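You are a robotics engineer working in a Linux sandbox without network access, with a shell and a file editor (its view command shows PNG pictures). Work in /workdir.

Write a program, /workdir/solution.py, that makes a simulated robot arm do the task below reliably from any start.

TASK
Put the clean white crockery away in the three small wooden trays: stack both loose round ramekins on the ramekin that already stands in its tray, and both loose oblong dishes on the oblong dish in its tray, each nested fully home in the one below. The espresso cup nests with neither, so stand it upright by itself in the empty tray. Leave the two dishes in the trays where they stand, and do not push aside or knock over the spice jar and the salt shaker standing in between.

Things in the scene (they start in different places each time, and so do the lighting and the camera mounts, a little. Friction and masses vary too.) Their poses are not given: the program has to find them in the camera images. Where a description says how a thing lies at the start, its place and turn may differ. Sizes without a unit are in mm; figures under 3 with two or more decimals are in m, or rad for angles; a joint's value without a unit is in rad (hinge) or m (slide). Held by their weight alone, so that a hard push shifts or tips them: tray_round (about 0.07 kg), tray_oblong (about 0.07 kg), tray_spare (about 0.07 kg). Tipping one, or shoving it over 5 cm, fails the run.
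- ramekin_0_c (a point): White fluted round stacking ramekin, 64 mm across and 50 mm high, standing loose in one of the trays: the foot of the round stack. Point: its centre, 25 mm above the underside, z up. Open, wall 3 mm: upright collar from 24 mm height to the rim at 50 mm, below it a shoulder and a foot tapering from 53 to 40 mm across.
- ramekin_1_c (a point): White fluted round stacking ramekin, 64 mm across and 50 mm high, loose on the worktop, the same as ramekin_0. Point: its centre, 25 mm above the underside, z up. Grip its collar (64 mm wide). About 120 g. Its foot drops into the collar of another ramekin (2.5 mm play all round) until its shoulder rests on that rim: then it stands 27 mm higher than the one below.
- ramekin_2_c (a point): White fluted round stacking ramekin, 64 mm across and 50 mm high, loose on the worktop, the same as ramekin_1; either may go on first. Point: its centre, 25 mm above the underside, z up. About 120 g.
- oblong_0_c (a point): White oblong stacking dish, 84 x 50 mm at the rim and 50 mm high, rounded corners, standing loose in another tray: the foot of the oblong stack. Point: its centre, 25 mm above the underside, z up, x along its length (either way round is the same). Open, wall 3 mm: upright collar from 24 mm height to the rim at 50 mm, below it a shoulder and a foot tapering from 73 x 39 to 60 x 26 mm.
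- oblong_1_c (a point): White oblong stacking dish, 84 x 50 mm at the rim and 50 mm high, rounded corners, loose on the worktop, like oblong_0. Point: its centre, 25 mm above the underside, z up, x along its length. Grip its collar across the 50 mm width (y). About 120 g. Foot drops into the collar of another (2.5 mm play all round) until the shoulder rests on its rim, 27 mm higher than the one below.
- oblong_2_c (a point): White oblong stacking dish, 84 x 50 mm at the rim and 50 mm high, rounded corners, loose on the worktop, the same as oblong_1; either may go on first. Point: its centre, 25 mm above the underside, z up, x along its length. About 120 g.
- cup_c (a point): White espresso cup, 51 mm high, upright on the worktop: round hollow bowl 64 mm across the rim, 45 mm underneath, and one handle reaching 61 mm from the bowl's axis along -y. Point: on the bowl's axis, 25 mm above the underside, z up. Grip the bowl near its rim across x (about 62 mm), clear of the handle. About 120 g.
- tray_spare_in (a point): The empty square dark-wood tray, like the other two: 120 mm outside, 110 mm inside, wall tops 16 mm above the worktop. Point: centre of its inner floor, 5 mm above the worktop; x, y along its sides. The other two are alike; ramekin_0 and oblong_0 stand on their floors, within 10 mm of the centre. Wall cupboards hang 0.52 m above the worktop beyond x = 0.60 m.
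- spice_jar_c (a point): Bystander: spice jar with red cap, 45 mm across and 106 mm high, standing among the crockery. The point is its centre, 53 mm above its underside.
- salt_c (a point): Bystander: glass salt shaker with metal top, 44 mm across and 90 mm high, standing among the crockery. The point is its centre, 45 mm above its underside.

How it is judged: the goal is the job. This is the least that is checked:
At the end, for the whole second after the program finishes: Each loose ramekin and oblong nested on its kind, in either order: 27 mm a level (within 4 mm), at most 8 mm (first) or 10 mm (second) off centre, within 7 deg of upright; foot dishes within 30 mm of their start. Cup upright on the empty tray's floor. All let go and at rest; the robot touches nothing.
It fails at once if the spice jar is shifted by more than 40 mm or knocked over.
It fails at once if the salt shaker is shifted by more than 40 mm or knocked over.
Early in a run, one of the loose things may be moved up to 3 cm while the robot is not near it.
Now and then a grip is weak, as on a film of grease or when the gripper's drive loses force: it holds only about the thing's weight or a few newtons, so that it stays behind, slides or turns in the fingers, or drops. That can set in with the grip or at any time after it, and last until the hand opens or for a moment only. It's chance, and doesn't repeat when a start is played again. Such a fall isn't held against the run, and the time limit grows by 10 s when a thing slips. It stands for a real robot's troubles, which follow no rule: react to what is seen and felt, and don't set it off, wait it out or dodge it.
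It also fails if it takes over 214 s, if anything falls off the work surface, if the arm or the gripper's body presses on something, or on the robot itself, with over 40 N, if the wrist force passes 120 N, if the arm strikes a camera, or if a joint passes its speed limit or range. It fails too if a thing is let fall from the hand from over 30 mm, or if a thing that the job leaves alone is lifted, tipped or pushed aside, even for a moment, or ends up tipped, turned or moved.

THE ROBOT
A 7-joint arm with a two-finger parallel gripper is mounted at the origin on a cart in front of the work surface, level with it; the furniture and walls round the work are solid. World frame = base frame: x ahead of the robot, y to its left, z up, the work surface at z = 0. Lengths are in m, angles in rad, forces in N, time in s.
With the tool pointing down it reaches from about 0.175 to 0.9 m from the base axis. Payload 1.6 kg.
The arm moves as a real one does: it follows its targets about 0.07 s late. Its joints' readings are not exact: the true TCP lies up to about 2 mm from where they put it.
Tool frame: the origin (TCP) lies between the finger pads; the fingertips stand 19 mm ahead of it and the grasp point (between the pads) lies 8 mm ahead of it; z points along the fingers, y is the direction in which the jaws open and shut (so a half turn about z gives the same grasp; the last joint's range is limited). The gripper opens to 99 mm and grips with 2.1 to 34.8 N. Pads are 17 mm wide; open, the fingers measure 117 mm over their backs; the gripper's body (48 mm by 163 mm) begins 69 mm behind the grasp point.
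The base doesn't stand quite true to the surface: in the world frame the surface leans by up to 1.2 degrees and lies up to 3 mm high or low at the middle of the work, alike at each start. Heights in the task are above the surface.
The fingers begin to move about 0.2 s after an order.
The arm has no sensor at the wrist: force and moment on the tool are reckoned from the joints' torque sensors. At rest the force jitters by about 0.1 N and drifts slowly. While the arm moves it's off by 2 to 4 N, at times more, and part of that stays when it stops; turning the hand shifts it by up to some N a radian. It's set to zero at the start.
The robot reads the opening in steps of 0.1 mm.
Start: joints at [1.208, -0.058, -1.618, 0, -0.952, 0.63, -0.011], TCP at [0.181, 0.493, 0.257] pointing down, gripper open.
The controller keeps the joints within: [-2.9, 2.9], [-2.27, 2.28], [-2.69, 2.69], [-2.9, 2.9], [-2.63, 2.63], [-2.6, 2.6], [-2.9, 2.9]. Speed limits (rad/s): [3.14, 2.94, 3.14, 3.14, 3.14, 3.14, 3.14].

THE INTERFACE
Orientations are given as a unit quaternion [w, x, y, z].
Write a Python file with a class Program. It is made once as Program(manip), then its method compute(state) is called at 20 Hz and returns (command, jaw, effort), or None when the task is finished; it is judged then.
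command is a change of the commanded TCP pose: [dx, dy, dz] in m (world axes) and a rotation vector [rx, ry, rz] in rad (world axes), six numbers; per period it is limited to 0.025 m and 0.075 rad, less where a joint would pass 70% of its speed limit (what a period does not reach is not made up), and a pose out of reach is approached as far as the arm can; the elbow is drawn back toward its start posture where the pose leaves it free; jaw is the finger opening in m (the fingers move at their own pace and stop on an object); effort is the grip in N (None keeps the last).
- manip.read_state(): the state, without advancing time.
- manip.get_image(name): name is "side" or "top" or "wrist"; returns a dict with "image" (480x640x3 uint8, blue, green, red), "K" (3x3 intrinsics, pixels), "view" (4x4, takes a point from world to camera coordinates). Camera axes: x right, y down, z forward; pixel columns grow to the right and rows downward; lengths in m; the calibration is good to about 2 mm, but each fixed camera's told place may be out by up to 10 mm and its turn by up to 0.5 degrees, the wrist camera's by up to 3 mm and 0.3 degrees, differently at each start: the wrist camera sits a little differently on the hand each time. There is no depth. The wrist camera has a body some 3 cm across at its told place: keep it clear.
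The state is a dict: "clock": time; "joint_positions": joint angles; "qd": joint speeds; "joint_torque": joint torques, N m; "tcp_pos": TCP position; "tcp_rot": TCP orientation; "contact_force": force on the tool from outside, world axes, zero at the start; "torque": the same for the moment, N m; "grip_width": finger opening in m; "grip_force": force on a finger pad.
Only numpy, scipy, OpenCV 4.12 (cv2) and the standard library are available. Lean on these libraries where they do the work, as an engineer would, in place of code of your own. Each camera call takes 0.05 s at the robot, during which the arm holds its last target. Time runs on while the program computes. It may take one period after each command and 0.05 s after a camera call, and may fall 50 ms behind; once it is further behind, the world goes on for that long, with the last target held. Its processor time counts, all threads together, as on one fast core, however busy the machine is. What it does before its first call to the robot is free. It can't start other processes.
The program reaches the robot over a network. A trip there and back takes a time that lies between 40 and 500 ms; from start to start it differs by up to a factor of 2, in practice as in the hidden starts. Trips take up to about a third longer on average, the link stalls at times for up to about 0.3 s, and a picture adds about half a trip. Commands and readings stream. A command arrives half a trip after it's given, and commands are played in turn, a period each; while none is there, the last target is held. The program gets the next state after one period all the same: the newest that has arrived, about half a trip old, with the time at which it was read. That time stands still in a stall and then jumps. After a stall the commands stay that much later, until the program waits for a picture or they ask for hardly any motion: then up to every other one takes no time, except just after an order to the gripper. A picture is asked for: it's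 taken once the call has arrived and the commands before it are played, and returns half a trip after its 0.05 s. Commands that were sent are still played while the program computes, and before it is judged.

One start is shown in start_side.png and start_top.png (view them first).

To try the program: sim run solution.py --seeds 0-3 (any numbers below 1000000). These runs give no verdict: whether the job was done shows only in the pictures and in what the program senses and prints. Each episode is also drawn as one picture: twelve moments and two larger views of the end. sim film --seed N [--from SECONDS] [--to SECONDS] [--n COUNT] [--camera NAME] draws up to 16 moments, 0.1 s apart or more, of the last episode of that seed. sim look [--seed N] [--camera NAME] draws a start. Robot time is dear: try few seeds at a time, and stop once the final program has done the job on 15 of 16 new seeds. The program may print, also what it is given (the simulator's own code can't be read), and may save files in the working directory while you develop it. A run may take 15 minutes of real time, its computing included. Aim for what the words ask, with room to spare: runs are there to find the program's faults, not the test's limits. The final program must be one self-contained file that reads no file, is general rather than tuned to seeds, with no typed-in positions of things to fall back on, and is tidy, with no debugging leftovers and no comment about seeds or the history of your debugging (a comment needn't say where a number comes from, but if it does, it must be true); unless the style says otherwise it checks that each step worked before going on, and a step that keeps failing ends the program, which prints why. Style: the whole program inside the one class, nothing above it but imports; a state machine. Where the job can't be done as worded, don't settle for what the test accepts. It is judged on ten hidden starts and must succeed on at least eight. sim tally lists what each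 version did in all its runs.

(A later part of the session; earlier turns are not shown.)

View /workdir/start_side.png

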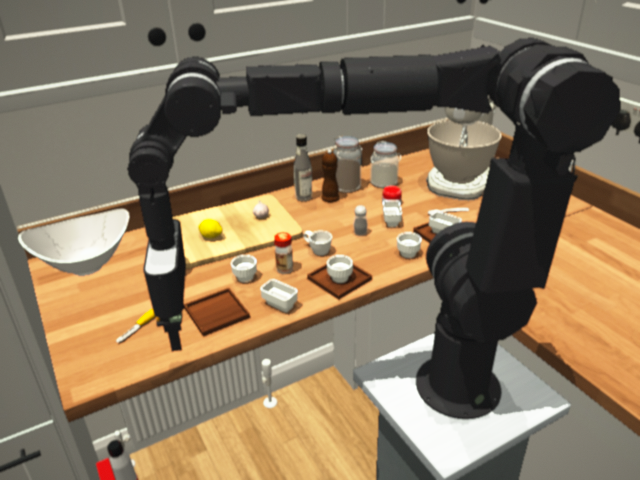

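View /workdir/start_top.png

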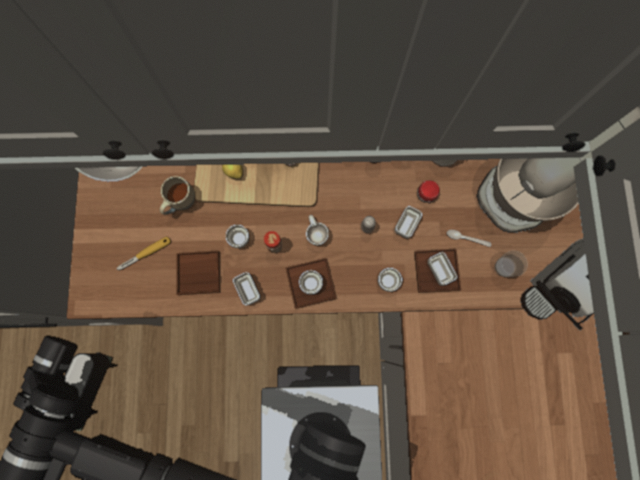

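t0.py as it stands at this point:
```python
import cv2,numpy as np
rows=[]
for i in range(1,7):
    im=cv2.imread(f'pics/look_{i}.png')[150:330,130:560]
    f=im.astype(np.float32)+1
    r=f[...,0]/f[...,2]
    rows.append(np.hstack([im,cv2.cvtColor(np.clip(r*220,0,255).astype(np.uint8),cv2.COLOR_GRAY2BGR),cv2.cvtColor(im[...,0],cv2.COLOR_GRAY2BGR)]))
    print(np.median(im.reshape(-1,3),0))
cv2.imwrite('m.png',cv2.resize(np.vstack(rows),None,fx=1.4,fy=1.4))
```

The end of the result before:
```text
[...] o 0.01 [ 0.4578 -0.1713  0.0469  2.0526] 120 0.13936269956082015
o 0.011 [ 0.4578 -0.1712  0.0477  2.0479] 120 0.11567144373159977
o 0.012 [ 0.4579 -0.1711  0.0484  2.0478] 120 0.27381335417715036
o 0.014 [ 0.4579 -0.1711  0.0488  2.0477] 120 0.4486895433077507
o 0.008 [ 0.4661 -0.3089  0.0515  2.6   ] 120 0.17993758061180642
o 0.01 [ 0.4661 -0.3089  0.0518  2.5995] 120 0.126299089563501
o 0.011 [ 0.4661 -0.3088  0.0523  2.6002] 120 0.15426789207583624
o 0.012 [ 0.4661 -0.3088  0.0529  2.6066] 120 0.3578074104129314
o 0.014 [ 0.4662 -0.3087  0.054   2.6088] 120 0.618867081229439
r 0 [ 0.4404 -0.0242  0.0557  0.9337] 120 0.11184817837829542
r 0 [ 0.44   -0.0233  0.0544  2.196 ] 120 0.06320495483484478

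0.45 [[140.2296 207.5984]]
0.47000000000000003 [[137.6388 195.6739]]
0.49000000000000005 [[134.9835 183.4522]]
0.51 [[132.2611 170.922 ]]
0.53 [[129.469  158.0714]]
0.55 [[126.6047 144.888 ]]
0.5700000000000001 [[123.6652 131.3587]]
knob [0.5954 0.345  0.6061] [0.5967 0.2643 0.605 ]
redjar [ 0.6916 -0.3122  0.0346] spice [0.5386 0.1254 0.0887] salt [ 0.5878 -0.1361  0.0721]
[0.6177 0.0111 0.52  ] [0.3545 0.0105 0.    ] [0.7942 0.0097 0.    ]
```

```bash
cd /workdir; cat > solution.py <<'E'
import cv2
import numpy as np
from scipy.ndimage import gaussian_filter1d, map_coordinates
from scipy.optimize import least_squares
from scipy.spatial.transform import Rotation
from types import SimpleNamespace


class Program:
    """Stacks the ramekins and oblong dishes in their trays and stands the cup in the empty one.

    A state machine: each state is a generator that yields one command per period and returns
    the name of the next state. A dish's pose is that of the centre of its rim. A hand pose is
    [x, y, z, yaw, pitch] with the fingers down; at yaw 0 the camera is on the side of +x.
    """

    # Rim of each kind: half length, half width, corner radius.
    RIM = {"ramekin": (0.032, 0.032, 0.032), "cup": (0.032, 0.032, 0.032),
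           "oblong": (0.042, 0.025, 0.0105)}
    HEIGHT = {"ramekin": 0.050, "oblong": 0.050, "cup": 0.051}
    WANTED = {"ramekin": 2, "oblong": 2, "cup": 1}
    LEVEL = 0.027           # rise from one nested dish to the next
    TRAY_FLOOR = 0.005
    STRIP = (0.32, 0.76, -0.50, 0.50)   # part of the world searched from above: x and y limits
    CELL = 0.002            # size of a map pixel
    MAP_Z = 0.04            # height at which the top picture is mapped
    TRAVEL_Z = 0.16         # the empty hand clears all crockery and bystanders here
    STAND_BACK_X = 0.25     # the arm hides nothing from the top camera here
    OPEN = 0.099
    GRIP = 30.0
    PERIOD = 0.05
    MAX_FAILURES = 4        # of one step, for one dish

    def __init__(self, manip):
        cv2.setNumThreads(1)
        self.manip = manip
        self.states = {"survey": self.survey, "calibrate": self.calibrate, "choose": self.choose,
                       "inspect": self.inspect, "locate": self.locate, "grasp": self.grasp,
                       "lift": self.lift, "carry": self.carry, "place": self.place,
                       "release": self.release}
        self.machine = self.run()
        self.templates = self.make_templates()
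        self.now = None                     # latest robot state
        self.hand = None                    # commanded hand pose
        self.sent = None                    # commanded TCP position and rotation
        self.jaw = self.OPEN
        self.mount_error = np.zeros(3)      # of the wrist camera, in the tool frame
        self.sightings = []                 # (place in the top picture, rim centre seen from close)
        self.sites = {}                     # where each kind goes
        self.dishes, self.clutter = [], []  # as last seen from above
        self.site = self.dish = self.held = None
        self.failures = {}

    # ------------------------------------------------------------------ state machine

    def compute(self, state):
        self.now = state
        command = next(self.machine, None)
        return None if command is None else (command, self.jaw, self.GRIP)

    def run(self):
        self.adopt_reading()
        name = "survey"
        while name in self.states:
            name = yield from self.states[name]()
        yield from self.settle()
        self.say(name)

    def say(self, text):
        print(f"{self.now['clock']:6.1f} s  {text}")

    def failed(self, step, why, retry):
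        """Counts a failure; gives the state to try again from, or the reason to stop."""
        self.failures[step] = self.failures.get(step, 0) + 1
        self.say(f"{step}: {why}")
        if self.failures[step] >= self.MAX_FAILURES:
            return f"stopped, '{step}' keeps failing: {why}"
        return retry

    def survey(self):
        """Stands back and maps the scene with the top camera."""
        if self.hand[0] > self.STAND_BACK_X:
            yield from self.rise()
            yield from self.move([self.STAND_BACK_X, self.hand[1], self.TRAVEL_Z + 0.02,
                                  np.clip(self.hand[3], -1.0, 1.0), 0], speed=0.4)
        picture = yield from self.snap("top")
        self.dishes, self.clutter, trays = self.read_scene(picture)
        if self.sites:
            return "choose"
        sites = {}
        for xy, yaw in trays:
            inside = [d for d in self.dishes if np.linalg.norm(d.seen - xy) < 0.035]
            top = inside[0] if inside else None
            kind = top.kind if top else "cup"
            sites[kind] = SimpleNamespace(kind=kind, seen=xy, yaw=yaw, top=top, floor=None,
                                          count=0, checked=top is None)
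        if len(trays) != 3 or len(sites) != 3:
            return self.failed("survey", "the three trays are not all recognised", "survey")
        self.sites = sites
        return "calibrate"

    def calibrate(self):
        """Measures both foot dishes; the first from two sides, which shows the camera's mount error."""
        first, second = sorted((s for s in self.sites.values() if s.top), key=lambda s: -s.seen[1])
        views = []
        for yaw in (1.0, -0.8):
            dish = yield from self.look(views[0][0] if views else first.top, yaw)
            if dish is None:
                self.sites = {}
                return self.failed("calibrate", f"no {first.kind} in its tray", "survey")
            views.append((dish, self.sent[1].as_matrix()))
        (a, turn_a), (b, turn_b) = views
        error = np.linalg.solve((turn_a - turn_b)[:2, :2], (b.pos - a.pos)[:2])
        if np.linalg.norm(error) > 0.008:
            return self.failed("calibrate", "the two views disagree", "calibrate")
        self.mount_error[:2] += error
        b.pos[:2] += turn_b[:2, :2] @ error
        other = yield from self.look(second.top)
        if other is None:
            self.sites = {}
            return self.failed("calibrate", f"no {second.kind} in its tray", "survey")
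        for site, dish in ((first, b), (second, other)):
            self.sightings.append((site.top.seen, dish.pos))
            site.top, site.checked = dish, True
            site.floor = dish.pos - [0, 0, self.HEIGHT[site.kind]]
        return "survey"

    def choose(self):
        """Picks the next job. The middle tray is filled last, as dishes are carried across it."""
        for site in self.sites.values():
            if not site.checked:
                self.site = site
                return "inspect"
        todo = [s for s in self.sites.values() if s.count < self.WANTED[s.kind]]
        if not todo:
            return "done: everything is put away"
        middle = sorted(self.sites.values(), key=lambda s: s.seen[1])[1]
        jobs = [(s, d) for s in todo for d in self.loose() if d.kind == s.kind]
        if not jobs:
            for site in todo:
                site.checked = False
            return self.failed("choose", f"no loose {todo[0].kind} in sight", "survey")
        self.site, self.dish = min(jobs, key=lambda job: (
            job[0] is middle, abs(job[0].seen[1] - job[1].seen[1])))
        return "locate"
        yield

    def inspect(self):
        """Looks at what is uppermost in a tray and counts the dishes that are home there."""
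        site = self.site
        rim = self.seat(site, site.count)
        expected = SimpleNamespace(kind=site.kind, pos=rim, yaw=0.0, seen=site.seen)
        dish = yield from self.look(expected)
        site.checked = True
        if site.kind == "cup":
            home = (dish is not None and np.linalg.norm((dish.pos - rim)[:2]) < 0.02
                    and abs(dish.pos[2] - rim[2]) < 0.005)
            site.top, site.count = (dish, 1) if home else (None, 0)
        elif dish is None:
            site.checked = False
            return self.failed("inspect", f"the {site.kind} stack is not recognised", "survey")
        else:
            level = int(round((dish.pos[2] - self.seat(site, 0)[2]) / self.LEVEL))
            gap = dish.pos[2] - self.seat(site, level)[2]
            self.say(f"{site.kind} stack: level {level}, {gap * 1000:+.1f} mm high, "
                     f"{np.linalg.norm((dish.pos - site.floor)[:2]) * 1000:.1f} mm off centre")
            home = level == 0 or abs(gap) < 0.003
            if home:
                site.top, site.count = dish, level
            else:
                site.count = site.top_level if False else max(min(site.count, level) - 1, 0)
        if dish is not None and not home:
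            self.dish = dish
            return self.failed("inspect", f"the {site.kind} is not home", "grasp")
        if site.count and self.held is not None:
            self.say(f"{site.kind} put away")
            self.failures = {}
        self.held = None
        return "survey"

    def locate(self):
        """Measures the chosen dish from close above."""
        dish = yield from self.look(self.dish)
        if dish is None:
            return self.failed("locate", f"the {self.dish.kind} is not where it was seen", "survey")
        if np.linalg.norm(dish.pos[:2] - self.to_world(dish.seen)) < 0.008:
            self.sightings.append((dish.seen, dish.pos))
        self.dish = dish
        return "grasp"

    def grasp(self):
        dish = self.dish
        yaw, width, depth, room = self.plan_grasp(dish)
        if room < 0:
            return self.failed("grasp", f"no room for the hand round the {dish.kind}", "survey")
        self.jaw = min(width + 0.016 + np.clip(room, 0, 0.012), self.OPEN)
        grip = np.r_[dish.pos + [0, 0, 0.019 - depth], yaw, 0]
        yield from self.move([*grip[:2], self.TRAVEL_Z, yaw, 0])
        yield from self.move(grip + [0, 0, 0.045, 0, 0], speed=0.2)
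        picture = yield from self.snap("wrist")
        pos, _, share = self.fit(picture, dish.kind, dish.pos, self.upright(dish.yaw), [0, 1])
        self.say(f"hover {np.round((pos-dish.pos)*1000,1)} {share:.2f} room {room:.3f} yaw {yaw:.2f} at {dish.pos.round(4)}")
        if share < 0.35 or np.linalg.norm(pos - dish.pos) > 0.004:
            return self.failed("grasp", f"the {dish.kind} has moved", "locate")
        yield from self.correct()
        rest = self.now["contact_force"][2]
        blocked = lambda: self.now["contact_force"][2] - rest > 12
        if (yield from self.move(grip, speed=0.08, stop=blocked)) or (yield from self.settle(blocked)):
            return self.failed("grasp", "the fingers met something", "survey")
        self.jaw = 0.0
        yield from self.wait(2.0, lambda: self.now["grip_force"] > 0.7 * self.GRIP)
        yield from self.wait(0.15)
        closed, force = self.now["grip_width"], self.now["grip_force"]
        if abs(closed - width) > 0.005 or force < 0.5 * self.GRIP:
            yield from self.let_go(width)
            return self.failed("grasp", f"poor grip ({closed * 1000:.0f} mm, {force:.0f} N)", "locate")
        turn = yaw - dish.yaw
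        if dish.kind == "oblong":
            turn = np.round(turn / (np.pi / 2)) * np.pi / 2
        self.held = SimpleNamespace(width=closed, turn=turn, pitch=0.0,
                                    offset=np.array([0, 0, self.now["tcp_pos"][2] - dish.pos[2]]))
        return "lift"

    def lift(self):
        """Raises the dish a little and sees whether it has come along as it was gripped."""
        start = self.hand.copy()
        nested = self.dish.pos[2] - self.table_z(self.dish.pos) > 0.065
        yield from self.move(start + [0, 0, 0.035 if nested else 0.02, 0, 0], speed=0.08)
        slip = yield from self.measure_held()
        if slip is None or slip > 0.003:
            if not self.dropped():
                yield from self.touch_down(start[2] + (slip or 0), start[2] - 0.002)
            yield from self.let_go(self.held.width)
            self.held = None
            return self.failed("lift", f"the {self.dish.kind} slips in the fingers", "locate")
        return "carry"

    def carry(self):
        goal = self.plan_placing()
        path = self.plan_path(goal)
        if not (yield from self.move(path[0], speed=0.15, stop=self.dropped)):
            yield from self.follow(path, speed=0.25, stop=self.dropped)
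        return "place"

    def place(self):
        """Checks once more how the dish sits in the hand, then lowers it until it is borne."""
        if not self.dropped():
            yield from self.measure_held()
        if self.dropped():
            for site in self.sites.values():
                site.checked = abs(site.seen[1] - self.now["tcp_pos"][1]) > 0.2
            self.held, self.jaw = None, self.OPEN
            return self.failed("carry", f"the {self.dish.kind} fell from the fingers", "survey")
        goal = self.plan_placing()
        yield from self.move([*goal[:2], self.hand[2], *goal[3:]])
        yield from self.correct()
        margin = 0.006 if self.dish.kind == "cup" else 0.003
        z = yield from self.touch_down(goal[2] + margin, goal[2] - margin - 0.001)
        self.say(f"touch {None if z is None else round((z-goal[2])*1000,1)}")
        return "release"

    def release(self):
        yield from self.let_go(self.held.width)
        self.site.count += 1
        return "inspect"

    # ------------------------------------------------------------------ what is known

    def to_world(self, seen):
        """Corrects a place read from the top picture by what the wrist camera has measured."""
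        if not self.sightings:
            return np.array(seen)
        top = np.array([complex(*a) for a, _ in self.sightings])
        error = np.array([complex(*b[:2]) for _, b in self.sightings]) - top
        arm = top - top.mean()
        twist = np.vdot(arm, error) / (np.vdot(arm, arm) + 0.03)
        shift = error.mean() + twist * (complex(*seen) - top.mean())
        return np.array(seen) + [shift.real, shift.imag]

    def table_z(self, pos):
        """Height of the worktop, along the line through the two foot dishes."""
        floors = np.array([s.floor for s in self.sites.values() if s.kind != "cup"])
        slope = np.clip((floors[1, 2] - floors[0, 2]) / (floors[1, 1] - floors[0, 1]), -0.021, 0.021)
        return floors[:, 2].mean() + slope * (pos[1] - floors[:, 1].mean()) - self.TRAY_FLOOR

    def seat(self, site, level):
        """Rim centre of a dish that is home at this level of a site."""
        if site.kind == "cup":
            xy = self.to_world(site.seen)
            return np.r_[xy, self.table_z(xy) + self.TRAY_FLOOR + self.HEIGHT["cup"]]
        return np.r_[site.top.pos[:2], site.floor[2] + self.HEIGHT[site.kind] + level * self.LEVEL]

    def loose(self):
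        """The dishes of the last survey that are not part of a stack."""
        tops = [s.top.pos for s in self.sites.values() if s.top]
        found = []
        for dish in self.dishes:
            dish.pos[:2] = self.to_world(dish.seen)
            if all(np.linalg.norm((dish.pos - top)[:2]) > 0.035 for top in tops):
                found.append(dish)
        return found

    def footprint(self, kind):
        """Discs (x, y, radius) that cover a dish seen from above; a cup's handle is along x."""
        a, b, r = self.RIM[kind]
        if kind == "oblong":
            return np.array([(x, y, r) for x in (r - a, a - r) for y in (r - b, b - r)]
                            + [(x, 0, b) for x in (b - a, 0, a - b)])
        return np.array([(0, 0, r)] + [(0.037, 0, 0.01), (0.052, 0, 0.01)] * (kind == "cup"))

    def obstacles(self):
        """Discs (x, y, radius, top) for everything but the dish in work."""
        discs = [np.r_[self.to_world(c[:2]), c[2], c[3] + self.table_z(c)] for c in self.clutter]
        others = [d for d in self.loose() if d.seen is not self.dish.seen]
        for dish in others + [s.top for s in self.sites.values() if s.top]:
            shape = self.footprint(dish.kind)
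            centres = dish.pos[:2] + self.spin(shape[:, :2], dish.yaw)
            discs += [np.r_[c, r, dish.pos[2]] for c, r in zip(centres, shape[:, 2])]
        return np.array(discs)

    # ------------------------------------------------------------------ planning

    @staticmethod
    def spin(xy, angle):
        c, s = np.cos(angle), np.sin(angle)
        return np.stack([c * xy[..., 0] - s * xy[..., 1], s * xy[..., 0] + c * xy[..., 1]], -1)

    @staticmethod
    def wrap(angle, period=2 * np.pi):
        return (angle + period / 2) % period - period / 2

    def room(self, discs, pos, yaw, opening):
        """Least gap between the open hand, its TCP at pos, and the obstacles that reach up to it."""
        local = np.abs(self.spin(discs[:, :2] - pos[:2], -yaw))
        finger = opening / 2 + 0.0045
        # Fingertips, upper fingers, body and camera: centre, half sizes, height above the TCP.
        parts = (((0, finger), (0.009, 0.0045), -0.019), ((0, finger + 0.004), (0.014, 0.009), 0.02),
                 ((0, 0), (0.024, 0.082), 0.061), ((0.05, 0), (0.045, 0.032), 0.11))
        gaps = []
        for centre, half, height in parts:
            aside = np.linalg.norm(np.maximum(np.abs(local - centre) - half, 0), axis=1) - discs[:, 2]
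            gaps.append(np.maximum(aside, pos[2] + height - discs[:, 3]).min())
        return min(gaps)

    def plan_grasp(self, dish):
        """The hand's yaw, the width gripped, the fingertips' depth below the rim, the room left."""
        if dish.kind == "oblong":
            options = [(dish.yaw, 0.050, 0), (dish.yaw + np.pi / 2, 0.084, 0.02)]
        elif dish.kind == "cup":
            options = [(dish.yaw + t, 0.063, 0.03 * abs(t)) for t in np.linspace(-0.7, 0.7, 15)]
        else:
            options = [(t, 0.064, 0) for t in np.linspace(-1.5, 1.5, 21)]
        discs, best = self.obstacles(), (-np.inf, None)
        for yaw, width, cost in options:
            yaw = self.wrap(yaw, np.pi)
            for depth in (0.020, 0.014):
                room = self.room(discs, dish.pos + [0, 0, 0.019 - depth], yaw, width + 0.016)
                merit = (min(room, 0.02) + min(room - 0.005, 0) * 3 + 2 * depth
                         - cost - 0.002 * abs(yaw))
                if merit > best[0]:
                    best = merit, (yaw, width, depth, room)
        return best[1]

    def plan_placing(self):
        """The hand pose that puts the held dish home."""
        site, held = self.site, self.held
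        rim = self.seat(site, site.count + 1)
        if site.kind == "oblong":
            yaws = [self.wrap(site.top.yaw + held.turn - self.hand[3], np.pi) + self.hand[3]]
            yaws = [y if abs(y) < 1.9 else self.wrap(y, np.pi) for y in yaws]
        else:
            yaws = np.linspace(-1.5, 1.5, 21)
        discs = self.obstacles()
        discs = discs[np.linalg.norm(discs[:, :2] - rim[:2], axis=1) > 0.04]
        yaw = max(yaws, key=lambda y: min(self.room(discs, rim, y, held.width + 0.02), 0.025)
                  - 0.003 * abs(y - self.hand[3]))
        if site.kind == "cup":
            rim[:2] -= self.spin(np.array([0.008, 0]), yaw - held.turn)
        turn = self.down(yaw, -held.pitch)
        return np.r_[rim - turn.apply(held.offset), yaw, -held.pitch]

    def plan_path(self, goal):
        """Hand poses to above the goal: the curve that keeps lowest and passes over the least."""
        start, discs = self.hand, self.obstacles()
        hang = self.HEIGHT[self.dish.kind] + self.held.offset[2]
        shape = self.footprint(self.dish.kind)
        shape[:, :2] = self.spin(shape[:, :2], -self.held.turn)
        shape = np.vstack([shape, [(0, s * (self.held.width / 2 + 0.005), 0.013) for s in (-1, 1)]])
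        t = np.linspace(0, 1, 40)[:, None]
        angles = start[3:] + (goal[3:] - start[3:]) * t * t * (3 - 2 * t)
        outline = self.spin(shape[None, :, :2], angles[:, :1])
        low, high = min(start[0], goal[0]), max(start[0], goal[0], 0.58)
        controls = [[np.array([x, start[1] + share * (goal[1] - start[1])])
                     for x in np.linspace(low - 0.02, high, 5) for share in shares]
                    for shares in ((0, 0.4), (0.6, 1))]
        best = (np.inf, None)
        for a in controls[0]:
            for b in controls[1]:
                xy = (1 - t) ** 3 * start[:2] + 3 * t * (1 - t) * ((1 - t) * a + t * b) + t ** 3 * goal[:2]
                near = discs[np.linalg.norm(xy[:, None] - discs[:, :2], axis=2).min(0) < 0.11]
                gap = (np.linalg.norm((xy[:, None] + outline)[:, :, None] - near[:, :2], axis=3)
                       - shape[:, 2, None] - near[:, 2]).min(1)
                ground = np.array([self.table_z(start), self.table_z(goal)]).max() + 0.016
                under = np.where(gap < 0.012, near[:, 3], ground).max(1, initial=ground)
                along = np.r_[0, np.cumsum(np.linalg.norm(np.diff(xy, axis=0), axis=1))]
                ramp = np.maximum(np.abs(along - along[:, None]) - 0.012, 0)
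                z = (under - ramp).max(1) + 0.014
                cost = np.trapezoid(0.03 + z + 2 * (under - ground), along) + 0.1 * z.max()
                if cost < best[0]:
                    best = cost, np.c_[xy, gaussian_filter1d(z, 0.7, mode="nearest") + hang, angles]
        return best[1]

    # ------------------------------------------------------------------ motion

    @staticmethod
    def upright(yaw):
        return Rotation.from_euler("z", yaw)

    @staticmethod
    def down(yaw, pitch=0.0):
        return Rotation.from_euler("ZY", [yaw, np.pi + pitch])

    def orientation(self, hand):
        """The tool's rotation. Far out it leans, to keep the wrist clear of the wall cupboards."""
        back = max(hand[0] - 0.575, 0) * np.clip((hand[2] - 0.058) / 0.04, 0, 1)
        return Rotation.from_euler("y", -back / 0.27) * self.down(hand[3], hand[4])

    def reading(self):
        return self.now["tcp_pos"].copy(), Rotation.from_quat(self.now["tcp_rot"], scalar_first=True)

    def adopt_reading(self):
        self.sent = self.reading()
        x_axis = self.sent[1].apply([1, 0, 0])
        self.hand = np.r_[self.sent[0], np.arctan2(-x_axis[1], -x_axis[0]), 0]

    def step(self, hand):
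        """The command that takes the target to this hand pose."""
        self.hand = np.array(hand, float)
        pos, turn = self.hand[:3].copy(), self.orientation(self.hand)
        command = np.r_[pos - self.sent[0], (turn * self.sent[1].inv()).as_rotvec()]
        self.sent = pos, turn
        return command

    def follow(self, path, speed, stop=None):
        """Runs through hand poses with a smooth start and end; True if stop() cut it short."""
        path = np.array(path, float)
        turns = Rotation.concatenate([self.orientation(p) for p in path])
        lengths = np.linalg.norm(np.diff(path[:, :3], axis=0), axis=1)
        angles = (turns[1:] * turns[:-1].inv()).magnitude()
        times = np.r_[0, np.cumsum(np.maximum(lengths / speed, angles / 1.2) + 1e-6)]
        ramp = min(max(speed / 0.7, 0.25), 0.5)
        duration = times[-1] + ramp if times[-1] > ramp else 2 * np.sqrt(times[-1] * ramp)
        count = max(int(np.ceil(duration / self.PERIOD)), 2)
        clock = (np.arange(count) + 0.5) * self.PERIOD
        pace = np.sin(np.minimum(np.minimum(clock, clock[::-1]) / ramp, 1) * np.pi / 2) ** 1.5
        for time in np.cumsum(pace) / pace.sum() * times[-1]:
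            if stop and stop():
                return True
            yield self.step([np.interp(time, times, column) for column in path.T])
        return False

    def move(self, hand, speed=0.3, stop=None):
        return (yield from self.follow(np.linspace(self.hand, hand, 12), speed, stop))

    def rise(self):
        if self.hand[2] < self.TRAVEL_Z - 0.001:
            yield from self.move([*self.hand[:2], self.TRAVEL_Z, *self.hand[3:]], speed=0.25)

    def wait(self, seconds, until=None):
        for _ in range(round(seconds / self.PERIOD)):
            if until and until():
                return True
            yield np.zeros(6)
        return False

    def settle(self, stop=None):
        """Waits for the arm to rest at its target; True if stop() came first."""
        yield from self.wait(1.5, lambda: (stop and stop()) or (
            np.linalg.norm(self.now["tcp_pos"] - self.sent[0]) < 0.0015
            and np.abs(self.now["qd"]).max() < 0.02))
        return bool(stop and stop())

    def correct(self):
        """Makes up for any part of the commands that the controller has not carried out."""
        yield from self.settle()
        pos, turn = self.reading()
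        if np.linalg.norm(pos - self.sent[0]) > 0.0015 or (turn * self.sent[1].inv()).magnitude() > 0.012:
            self.say(f"correct {pos-self.sent[0]} {(turn * self.sent[1].inv()).magnitude()}")
            target, self.sent = self.hand, (pos, turn)
            command = self.step(target)
            for _ in range(8):
                yield command / 8
            yield from self.settle()

    def touch_down(self, slow_z, last_z):
        """Lowers the hand until the dish is borne; the height at which that was felt, or None."""
        rest = self.now["contact_force"][2]
        stop = lambda: self.now["contact_force"][2] - rest > 6 or self.dropped()
        at = lambda z: [*self.hand[:2], min(z, self.hand[2]), *self.hand[3:]]
        felt = ((yield from self.move(at(slow_z), speed=0.035, stop=stop))
                or (yield from self.move(at(last_z), speed=0.007, stop=stop))
                or (yield from self.wait(0.5, stop)))
        if not felt or self.dropped():
            return None
        z = self.now["tcp_pos"][2]
        yield from self.move([*self.hand[:2], z + 0.0005, *self.hand[3:]], speed=0.05)
        return z

    def let_go(self, width):
        self.jaw = min(width + 0.02, self.OPEN)
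        yield from self.wait(2.0, lambda: self.now["grip_width"] > self.jaw - 0.006)

    def dropped(self):
        return self.now["grip_width"] < self.held.width - 0.008

    # ------------------------------------------------------------------ vision

    def snap(self, name):
        """A picture taken with the arm at rest; the wrist camera's pose is corrected."""
        yield from self.wait(0.2 if name == "wrist" else 0.05)
        picture = self.manip.get_image(name)
        yield from self.wait(0.05)
        if name == "wrist":
            view = picture["view"].copy()
            view[:3, 3] -= view[:3, :3] @ self.sent[1].apply(self.mount_error)
            picture = dict(picture, view=view)
        return picture

    @staticmethod
    def project(picture, points):
        view = picture["view"]
        pixels = (points @ view[:3, :3].T + view[:3, 3]) @ picture["K"].T
        return pixels[..., :2] / pixels[..., 2:]

    def flatten(self, picture, box, z):
        """The picture redrawn on a level plane: rows along x, columns along y."""
        to_plane = np.array([[0, self.CELL, box[0]], [self.CELL, 0, box[2]], [0, 0, z], [0, 0, 1]])
        size = round((box[3] - box[2]) / self.CELL), round((box[1] - box[0]) / self.CELL)
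        return cv2.warpPerspective(picture["image"], picture["K"] @ picture["view"][:3] @ to_plane, size,
                                   flags=cv2.INTER_LINEAR | cv2.WARP_INVERSE_MAP).astype(np.float32)

    @staticmethod
    def whiteness(colour):
        """1 for white or grey, lit or shaded; 0 for wood and for the black robot."""
        ratio = colour[..., 0] / (colour[..., 2] + 1)
        return np.clip((ratio - 0.62) / 0.14, 0, 1) * (colour[..., 2] > 42)

    def make_templates(self):
        """Filters that answer 1 to a dish's outline filled with white and ringed by other colours."""
        grid = np.moveaxis(np.mgrid[-30:31, -30:31], 0, -1) * self.CELL
        templates = []
        for kind, yaws in (("ramekin", [0.0]), ("oblong", np.arange(18) * np.pi / 18)):
            a, b, r = self.RIM[kind]
            for yaw in yaws:
                corner = np.abs(self.spin(grid, -yaw)) - [a - r, b - r]
                depth = np.linalg.norm(np.maximum(corner, 0), axis=2) - r
                inside, ring = depth < 0, (depth > 0.002) & (depth < 0.011)
                templates.append((kind, yaw, (inside / inside.sum() - ring / ring.sum()).astype(np.float32)))
        return templates

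    def spot(self, white, box):
        """The dishes in a map of whiteness, best match first."""
        scores = np.array([cv2.filter2D(white, -1, kernel, borderType=cv2.BORDER_CONSTANT)
                           for _, _, kernel in self.templates])
        best, found = scores.max(0), []
        while best.max() > 0.62:
            cell = np.unravel_index(best.argmax(), best.shape)
            kind, yaw, _ = self.templates[scores[:, cell[0], cell[1]].argmax()]
            if kind == "ramekin":
                angles = np.radians(np.arange(0, 360, 3))
                rays = np.array([np.cos(angles), np.sin(angles)])
                ring = lambda r: map_coordinates(white, np.array(cell)[:, None] + rays * r / self.CELL, order=1)
                handle = np.mean([ring(r) for r in (0.041, 0.046, 0.051, 0.055)], axis=0)
                handle -= np.max([np.roll(ring(0.05), 8), np.roll(ring(0.05), -8), ring(0.072)], axis=0)
                handle = gaussian_filter1d(handle, 1.5, mode="wrap")
                if handle.max() > 0.45:
                    kind, yaw = "cup", angles[handle.argmax()]
            seen = np.array([box[0], box[2]]) + np.array(cell) * self.CELL
            found.append(SimpleNamespace(kind=kind, seen=seen, pos=np.r_[seen, self.HEIGHT[kind]],
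                                         yaw=yaw, score=best.max()))
            cv2.circle(best, (int(cell[1]), int(cell[0])), round(0.042 / self.CELL), 0, -1)
        return found

    def read_scene(self, picture):
        """Dishes, discs (x, y, radius, height) round all other upright things, and trays (xy, yaw)."""
        box = self.STRIP
        origin = np.array([box[0], box[2]])
        place = lambda pixel: origin + np.array(pixel)[::-1] * self.CELL

        def blobs(mask, least):
            size = round(least / self.CELL) | 1
            mask = cv2.morphologyEx(mask.astype(np.uint8), cv2.MORPH_OPEN,
                                    cv2.getStructuringElement(cv2.MORPH_ELLIPSE, (size, size)))
            return cv2.findContours(mask, cv2.RETR_EXTERNAL, cv2.CHAIN_APPROX_NONE)[0]

        colour = cv2.GaussianBlur(self.flatten(picture, box, 0.01), (0, 0), 1)
        ratio = colour[..., 0] / (colour[..., 2] + 1)
        dark = (ratio < 0.95 * np.median(ratio)) & (colour[..., 2] < 0.8 * np.median(colour[..., 2]))
        trays = []
        for contour in blobs(dark, 0.006):
            centre, sides, angle = cv2.minAreaRect(contour)
            if all(0.1 < side * self.CELL < 0.14 for side in sides):
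                trays.append((place(centre), -np.radians(angle)))

        white = self.whiteness(self.flatten(picture, box, self.MAP_Z))
        dishes = self.spot(white, box)
        rest = (white > 0.3).astype(np.uint8)
        for dish in dishes:
            shape = self.footprint(dish.kind)
            for xy, r in zip(dish.seen + self.spin(shape[:, :2], dish.yaw), shape[:, 2]):
                row, column = np.round((xy - origin) / self.CELL).astype(int)
                cv2.circle(rest, (int(column), int(row)), round((r + 0.004) / self.CELL), 0, -1)
        front = min([xy[0] for xy, _ in trays], default=box[0]) - 0.04
        rest[:max(round((front - box[0]) / self.CELL), 0)] = 0
        clutter = []
        for contour in blobs(rest, 0.025):
            centre, radius = cv2.minEnclosingCircle(contour)
            if radius * self.CELL < 0.045:      # the salt shaker, or something like it
                clutter.append(np.r_[place(centre), max(radius * self.CELL - 0.004, 0.023), 0.09])
            else:                               # of unknown height, so taken to be tall
                clutter += [np.r_[place(p), 0.004, 0.18] for p in contour[::8, 0]]

        colour = self.flatten(picture, box, 0.1)
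        red = (colour[..., 1] < 0.45 * colour[..., 2]) & (colour[..., 2] > 60)
        red = cv2.morphologyEx(red.astype(np.uint8), cv2.MORPH_CLOSE, np.ones((9, 9)))
        for contour in blobs(red, 0.02):
            centre, radius = cv2.minEnclosingCircle(contour)
            clutter.append(np.r_[place(centre), max(radius * self.CELL, 0.023), 0.106])
        return dishes, clutter, trays

    def model(self, kind):
        """Points whose convex hull has the dish's outline, from the rim's centre."""
        angles = (np.arange(96) + 0.5) * np.pi / 48
        rays = np.c_[np.cos(angles), np.sin(angles)]
        a, b, r = self.RIM[kind]
        rings = {"ramekin": ((0, 0), (0, 0.026), (0.012, 0.05)),
                 "oblong": ((0, 0), (0, 0.026), (0.012, 0.05)),
                 "cup": ((0, 0), (0.002, 0.018), (0.0095, 0.051))}[kind]
        return np.vstack([np.c_[np.sign(rays) * [a - r, b - r] + (r - inset) * rays, np.full(96, -depth)]
                          for inset, depth in rings])

    def edges(self, picture, points, reach):
        """Steps from white to wood within reach (pixels) of the points' outline, and their normals."""
        hull = cv2.convexHull(self.project(picture, points).astype(np.float32))[:, 0]
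        hull = np.vstack([hull, hull[:1]])
        along = np.r_[0, np.cumsum(np.linalg.norm(np.diff(hull, axis=0), axis=1))]
        stations = np.linspace(0, along[-1], 120, endpoint=False)
        outline = np.column_stack([np.interp(stations, along, column) for column in hull.T])
        normals = self.spin(np.roll(outline, -1, 0) - np.roll(outline, 1, 0), -np.pi / 2)
        normals /= np.linalg.norm(normals, axis=1)[:, None]
        offsets = np.arange(-reach - 3, reach + 3.1, 0.5)
        samples = (outline[:, None] + offsets[:, None] * normals[:, None]).astype(np.float32)
        colour = cv2.remap(picture["image"], samples, None, cv2.INTER_LINEAR).astype(np.float32)
        white = self.whiteness(colour) > 0.5
        wood = ~white & (colour[..., 0] < 0.65 * colour[..., 2]) & (colour[..., 2] > 25)
        steps = white[:, :-11] & white[:, 5:-6] & ~white[:, 6:-5] & wood[:, 11:]
        rows = np.flatnonzero(steps.any(1))
        first = np.where(steps, np.abs(offsets[5:-6]), np.inf).argmin(1)[rows] + 1
        # This mix is near 0 on wood of any brightness, so it places the step to a part of a pixel.
        mix = (colour[..., 0] - 0.48 * colour[..., 2])[rows[:, None], first[:, None] + np.arange(10)]
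        cover = np.clip((mix - mix[:, -1:]) / np.maximum(mix[:, :1] - mix[:, -1:], 1), 0, 1)
        distance = offsets[first] + 0.5 * (cover.sum(1) - 0.5)
        return outline[rows] + distance[:, None] * normals[rows], normals[rows]

    def fit(self, picture, kind, pos, turn, free):
        """Fits a dish's outline. Free are some of [x, y, z, roll, pitch, yaw] in its own frame.

        Gives its position, its rotation and the share of the outline that agrees with the picture.
        """
        model, unit = self.model(kind), np.array([0.001] * 3 + [0.03] * 3)

        def pose(values):
            change = np.zeros(6)
            change[free] = values * unit[free]
            return pos + turn.apply(change[:3]), turn * Rotation.from_rotvec(change[3:])

        def points(values):
            centre, rotation = pose(values)
            return centre + rotation.apply(model)

        def misfit(values):
            reach = (self.project(picture, points(values)) @ normals.T).max(0)
            return np.r_[np.sum(edges * normals, 1) - reach, 0.02 * values]

        values = np.zeros(len(free))
        for reach in (28, 10, 3):
            edges, normals = self.edges(picture, points(values), reach)
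            if len(edges) < 15:
                return pos, turn, 0.0
            values = least_squares(misfit, values, loss="cauchy", f_scale=reach / 6,
                                   xtol=1e-3, ftol=1e-4, max_nfev=20).x
        return *pose(values), np.sum(np.abs(misfit(values)[:len(edges)]) < 1.2) / 120

    def look(self, expected, yaw=None):
        """Brings the wrist camera over a dish and measures it; None if it is not there."""
        yaw = np.clip(self.hand[3], -0.7, 0.7) if yaw is None else yaw
        pos, dish = expected.pos, None
        yield from self.rise()
        for _ in range(2):
            xy = pos[:2] - self.spin(np.array([0.055, 0.015]), yaw)
            self.jaw = self.OPEN
            yield from self.move([*xy, self.TRAVEL_Z, yaw, 0], speed=0.4)
            picture = yield from self.snap("wrist")
            box = (pos[0] - 0.12, pos[0] + 0.12, pos[1] - 0.12, pos[1] + 0.12)
            found = self.spot(self.whiteness(self.flatten(picture, box, pos[2])), box)
            found = [d for d in found if d.kind == expected.kind and np.linalg.norm(d.seen - pos[:2]) < 0.05]
            if not found:
                return None
            dish = found[0]
            free = [0, 1, 2, 5] if dish.kind == "oblong" else [0, 1, 2]
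            dish.pos, turn, share = self.fit(picture, dish.kind, np.r_[dish.seen, pos[2]],
                                             self.upright(dish.yaw), free)
            dish.yaw, dish.seen = turn.as_rotvec()[2], expected.seen
            self.say(f"look {dish.kind} {dish.pos.round(4)} {dish.yaw:.2f} share {share:.2f} off {((dish.pos-pos)*1000).round(1)}")
            centred, pos = np.linalg.norm((dish.pos - pos)[:2]) < 0.018, dish.pos
            if centred and share > 0.6:
                return dish
        return None

    def measure_held(self):
        """Updates the dish's pose in the hand; gives how far it has slid, or None if not seen."""
        held = self.held
        picture = yield from self.snap("wrist")
        if self.dropped():
            return None
        tcp, tool = self.reading()
        frame = tool * Rotation.from_euler("y", np.pi + held.pitch)
        turn = frame * self.upright(0 if self.dish.kind != "oblong" else -held.turn)
        pitch_axis = 3 if self.dish.kind == "oblong" and abs(np.sin(held.turn)) > 0.5 else 4
        pos, rotation, share = self.fit(picture, self.dish.kind, tcp + tool.apply(held.offset), turn,
                                        [0, 1, 2, pitch_axis])
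        offset = tool.inv().apply(pos - tcp)
        pitch = tool.inv().apply((rotation * turn.inv()).as_rotvec())[1]
        self.say(f"held {(offset*1000).round(1)} (was {held.offset[2]*1000:.1f}) pitch {np.degrees(pitch):.1f} share {share:.2f} w {self.now['grip_width']:.4f} f {self.now['grip_force']:.1f}")
        return 0.0
E
cat > devtail.py <<'E'

import pickle as _pk, time as _t
_Base = Program
class Program(_Base):
    def __init__(s, m):
        s._ims=[]; s._log=[]; s._name='d/r_%d.pkl'%(_t.time()*1000); print(s._name)
        _Base.__init__(s, m)
    def snap(s, name):
        p = yield from _Base.snap(s, name)
        s._ims.append(dict(p, name=name, t=s.now['clock'], st=s.now, held=_pk.loads(_pk.dumps(s.held)), kind=s.dish.kind if s.dish else None, state=s._cur()))
        return p
    def _cur(s):
        g=s.machine.gi_yieldfrom if not s.machine.gi_running else None
        return s._st if hasattr(s,'_st') else ''
    def compute(s, st):
        try:
            r=_Base.compute(s, st)
        except Exception:
            import traceback; print(traceback.format_exc()); r=None
        g=s.machine.gi_yieldfrom
        s._st=g.__name__ if g is not None else ''
        s._log.append((st, s.hand.copy(), s.jaw, s._st))
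        if r is None or (st['clock']>208 and not hasattr(s,'_d')):
            s._d=1; _pk.dump((s._ims,s._log),open(s._name,'wb'))
        return r
E
cat > t4.py <<'E'
import pickle,glob,time,numpy as np
from solution import Program
np.set_printoptions(precision=3,suppress=True,linewidth=150)
p=Program(None)
tops=[pickle.load(open('d/p0.pkl','rb'))['top']]+[pickle.load(open(f,'rb'))[0][0] for f in sorted(glob.glob('d/p1_*'))]
import cv2
tops+=[dict(tops[0],image=cv2.imread(f'pics/look_{i}.png')) for i in (1,4,5,6)]
for im in tops:
    t=time.time();d,c,tr=p.read_scene(im);print(time.time()-t)
    print([(x.kind,*x.seen.round(3).tolist(),round(float(x.score),2)) for x in d]);print(tr);print([x for x in c if x[3]<.15],len(c))
ims=pickle.load(open(sorted(glob.glob('d/p1_*'))[0],'rb'))[0]
t=time.time();print(p.fit(ims[2],'ramekin',np.array([.46,.155,.05]),p.upright(0),[0,1,2]),time.time()-t)
E
python3 t4.py
```

```text
0.10890984535217285
[('oblong', 0.428, -0.146, 0.91), ('oblong', 0.53, -0.204, 0.91), ('ramekin', 0.452, 0.14, 0.88), ('oblong', 0.456, 0.012, 0.86), ('ramekin', 0.57, 0.26, 0.84), ('cup', 0.584, -0.016, 0.82), ('ramekin', 0.468, -0.308, 0.81)]
[(array([ 0.472, -0.31 ]), np.float64(-0.21866894466834133)), (array([0.456, 0.014]), np.float64(-1.4780400239240907)), (array([0.457, 0.307]), np.float64(-0.15499675774618188))]
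[array([0.741, 0.418, 0.028, 0.09 ]), array([0.684, 0.383, 0.036, 0.09 ]), array([ 0.577, -0.127,  0.023,  0.09 ]), array([ 0.567, -0.364,  0.023,  0.09 ]), array([ 0.677, -0.325,  0.029,  0.106])] 20
0.09654402732849121
[('oblong', 0.424, -0.196, 0.9), ('ramekin', 0.47, 0.156, 0.89), ('oblong', 0.464, 0.014, 0.85), ('oblong', 0.592, 0.02, 0.84), ('cup', 0.528, -0.214, 0.83), ('ramekin', 0.606, 0.304, 0.82), ('ramekin', 0.444, 0.284, 0.81), ('ramekin', 0.336, -0.194, 0.67)]
[(array([0.461, 0.012]), np.float64(-0.14189706781824563)), (array([ 0.458, -0.345]), np.float64(-0.10487693155824489)), (array([0.443, 0.281]), np.float64(-0.1899882809800852))]
[array([0.745, 0.42 , 0.029, 0.09 ]), array([0.685, 0.387, 0.033, 0.09 ]), array([ 0.575, -0.098,  0.023,  0.09 ]), array([ 0.566, -0.379,  0.023,  0.09 ]), array([ 0.675, -0.342,  0.029,  0.106])] 20
0.11860466003417969
[('oblong', 0.46, -0.18, 0.92), ('oblong', 0.562, -0.012, 0.88), ('ramekin', 0.48, 0.168, 0.88), ('ramekin', 0.442, -0.032, 0.87), ('ramekin', 0.588, 0.194, 0.83), ('oblong', 0.468, -0.32, 0.83), ('cup', 0.624, -0.35, 0.72)]
[(array([ 0.465, -0.319]), np.float64(-0.1418970511734888)), (array([0.451, 0.329]), np.float64(-1.5707963267948966)), (array([ 0.441, -0.034]), np.float64(-1.5707963267948966))]
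[array([0.736, 0.413, 0.023, 0.09 ]), array([0.674, 0.369, 0.027, 0.09 ]), array([ 0.666, -0.5  ,  0.04 ,  0.09 ]), array([ 0.585, -0.427,  0.023,  0.09 ]), array([ 0.565, -0.12 ,  0.023,  0.09 ]), array([ 0.718, -0.295,  0.03 ,  0.106])] 6
0.12284541130065918
[('ramekin', 0.48, -0.164, 0.91), ('oblong', 0.626, 0.064, 0.9), ('oblong', 0.556, 0.282, 0.89), ('ramekin', 0.584, -0.26, 0.88), ('cup', 0.46, 0.192, 0.86), ('ramekin', 0.474, 0.062, 0.83), ('ramekin', 0.35, -0.176, 0.8), ('oblong', 0.464, -0.354, 0.77), ('oblong', 0.714, -0.474, 0.74)]
[(array([ 0.466, -0.346]), np.float64(-1.5499658796966238)), (array([0.47 , 0.066]), np.float64(-1.3734008294274058)), (array([0.458, 0.384]), np.float64(-1.5707963267948966))]
[array([0.756, 0.462, 0.023, 0.09 ]), array([0.7  , 0.404, 0.023, 0.09 ]), array([ 0.645, -0.493,  0.023,  0.09 ]), array([ 0.625, -0.327,  0.023,  0.09 ]), array([ 0.592, -0.094,  0.023,  0.09 ]), array([ 0.504, -0.499,  0.024,  0.09 ]), array([ 0.727, -0.275,  0.034,  0.106])] 7
0.11542272567749023
[('oblong', 0.4, 0.182, 0.93), ('ramekin', 0.48, -0.172, 0.92), ('oblong', 0.57, -0.03, 0.89), ('oblong', 0.436, 0.018, 0.88), ('ramekin', 0.556, 0.276, 0.88), ('cup', 0.57, -0.224, 0.83), ('ramekin', 0.404, 0.378, 0.79), ('oblong', 0.718, -0.472, 0.63)]
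[(array([ 0.44, -0.29]), np.float64(-1.5120406015611325)), (array([0.43 , 0.021]), np.float64(-1.4940243167867464)), (array([0.402, 0.371]), np.float64(-1.4876549675656583))]
[array([0.742, 0.232, 0.027, 0.09 ]), array([0.698, 0.454, 0.023, 0.09 ]), array([0.639, 0.403, 0.023, 0.09 ]), array([ 0.648, -0.492,  0.039,  0.09 ]), array([ 0.578, -0.138,  0.023,  0.09 ]), array([ 0.554, -0.335,  0.023,  0.09 ]), array([ 0.492, -0.5  ,  0.023,  0.09 ]), array([ 0.708, -0.246,  0.029,  0.106])] 59
0.1181039810180664
[('oblong', 0.408, 0.188, 0.99), ('oblong', 0.588, 0.054, 0.95), ('ramekin', 0.594, -0.254, 0.95), ('ramekin', 0.588, 0.302, 0.94), ('oblong', 0.472, 0.328, 0.91), ('cup', 0.474, -0.092, 0.9), ('ramekin', 0.48, -0.238, 0.9), ('ramekin', 0.344, -0.182, 0.75), ('oblong', 0.682, -0.47, 0.65)]
[(array([ 0.473, -0.24 ]), np.float64(-1.5707963267948966)), (array([0.471, 0.324]), np.float64(-0.09065988742783067)), (array([0.458, 0.05 ]), np.float64(-0.045423275026555))]
[array([0.756, 0.34 , 0.023, 0.09 ]), array([ 0.743, -0.477,  0.023,  0.09 ]), array([0.708, 0.338, 0.023, 0.09 ]), array([0.667, 0.388, 0.023, 0.09 ]), array([ 0.624, -0.496,  0.023,  0.09 ]), array([ 0.608, -0.345,  0.023,  0.09 ]), array([ 0.593, -0.136,  0.023,  0.09 ]), array([ 0.495, -0.497,  0.023,  0.09 ]), array([ 0.692, -0.289,  0.028,  0.106])] 25
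0.10695791244506836
[('ramekin', 0.438, -0.09, 0.96), ('oblong', 0.592, -0.004, 0.94), ('ramekin', 0.452, 0.18, 0.94), ('oblong', 0.586, -0.276, 0.91), ('ramekin', 0.454, -0.284, 0.89), ('cup', 0.556, 0.258, 0.87), ('oblong', 0.478, 0.37, 0.86), ('ramekin', 0.346, -0.17, 0.81), ('oblong', 0.68, -0.474, 0.68)]
[(array([0.474, 0.368]), np.float64(-0.08673834111079695)), (array([0.468, 0.056]), np.float64(-1.4827889727799202)), (array([ 0.45 , -0.285]), np.float64(-0.1418970511734888))]
[array([0.755, 0.445, 0.023, 0.09 ]), array([ 0.741, -0.494,  0.023,  0.09 ]), array([0.738, 0.34 , 0.024, 0.09 ]), array([0.706, 0.396, 0.032, 0.09 ]), array([ 0.614, -0.492,  0.023,  0.09 ]), array([ 0.575, -0.371,  0.023,  0.09 ]), array([ 0.571, -0.137,  0.023,  0.09 ]), array([ 0.482, -0.497,  0.026,  0.09 ]), array([ 0.69 , -0.317,  0.028,  0.106])] 25
(array([0.458, 0.152, 0.049]), Rotation.from_matrix(array([[1., 0., 0.],
                            [0., 1., 0.],
                            [0., 0., 1.]])), np.float64(0.9833333333333333)) 0.011307477951049805
```

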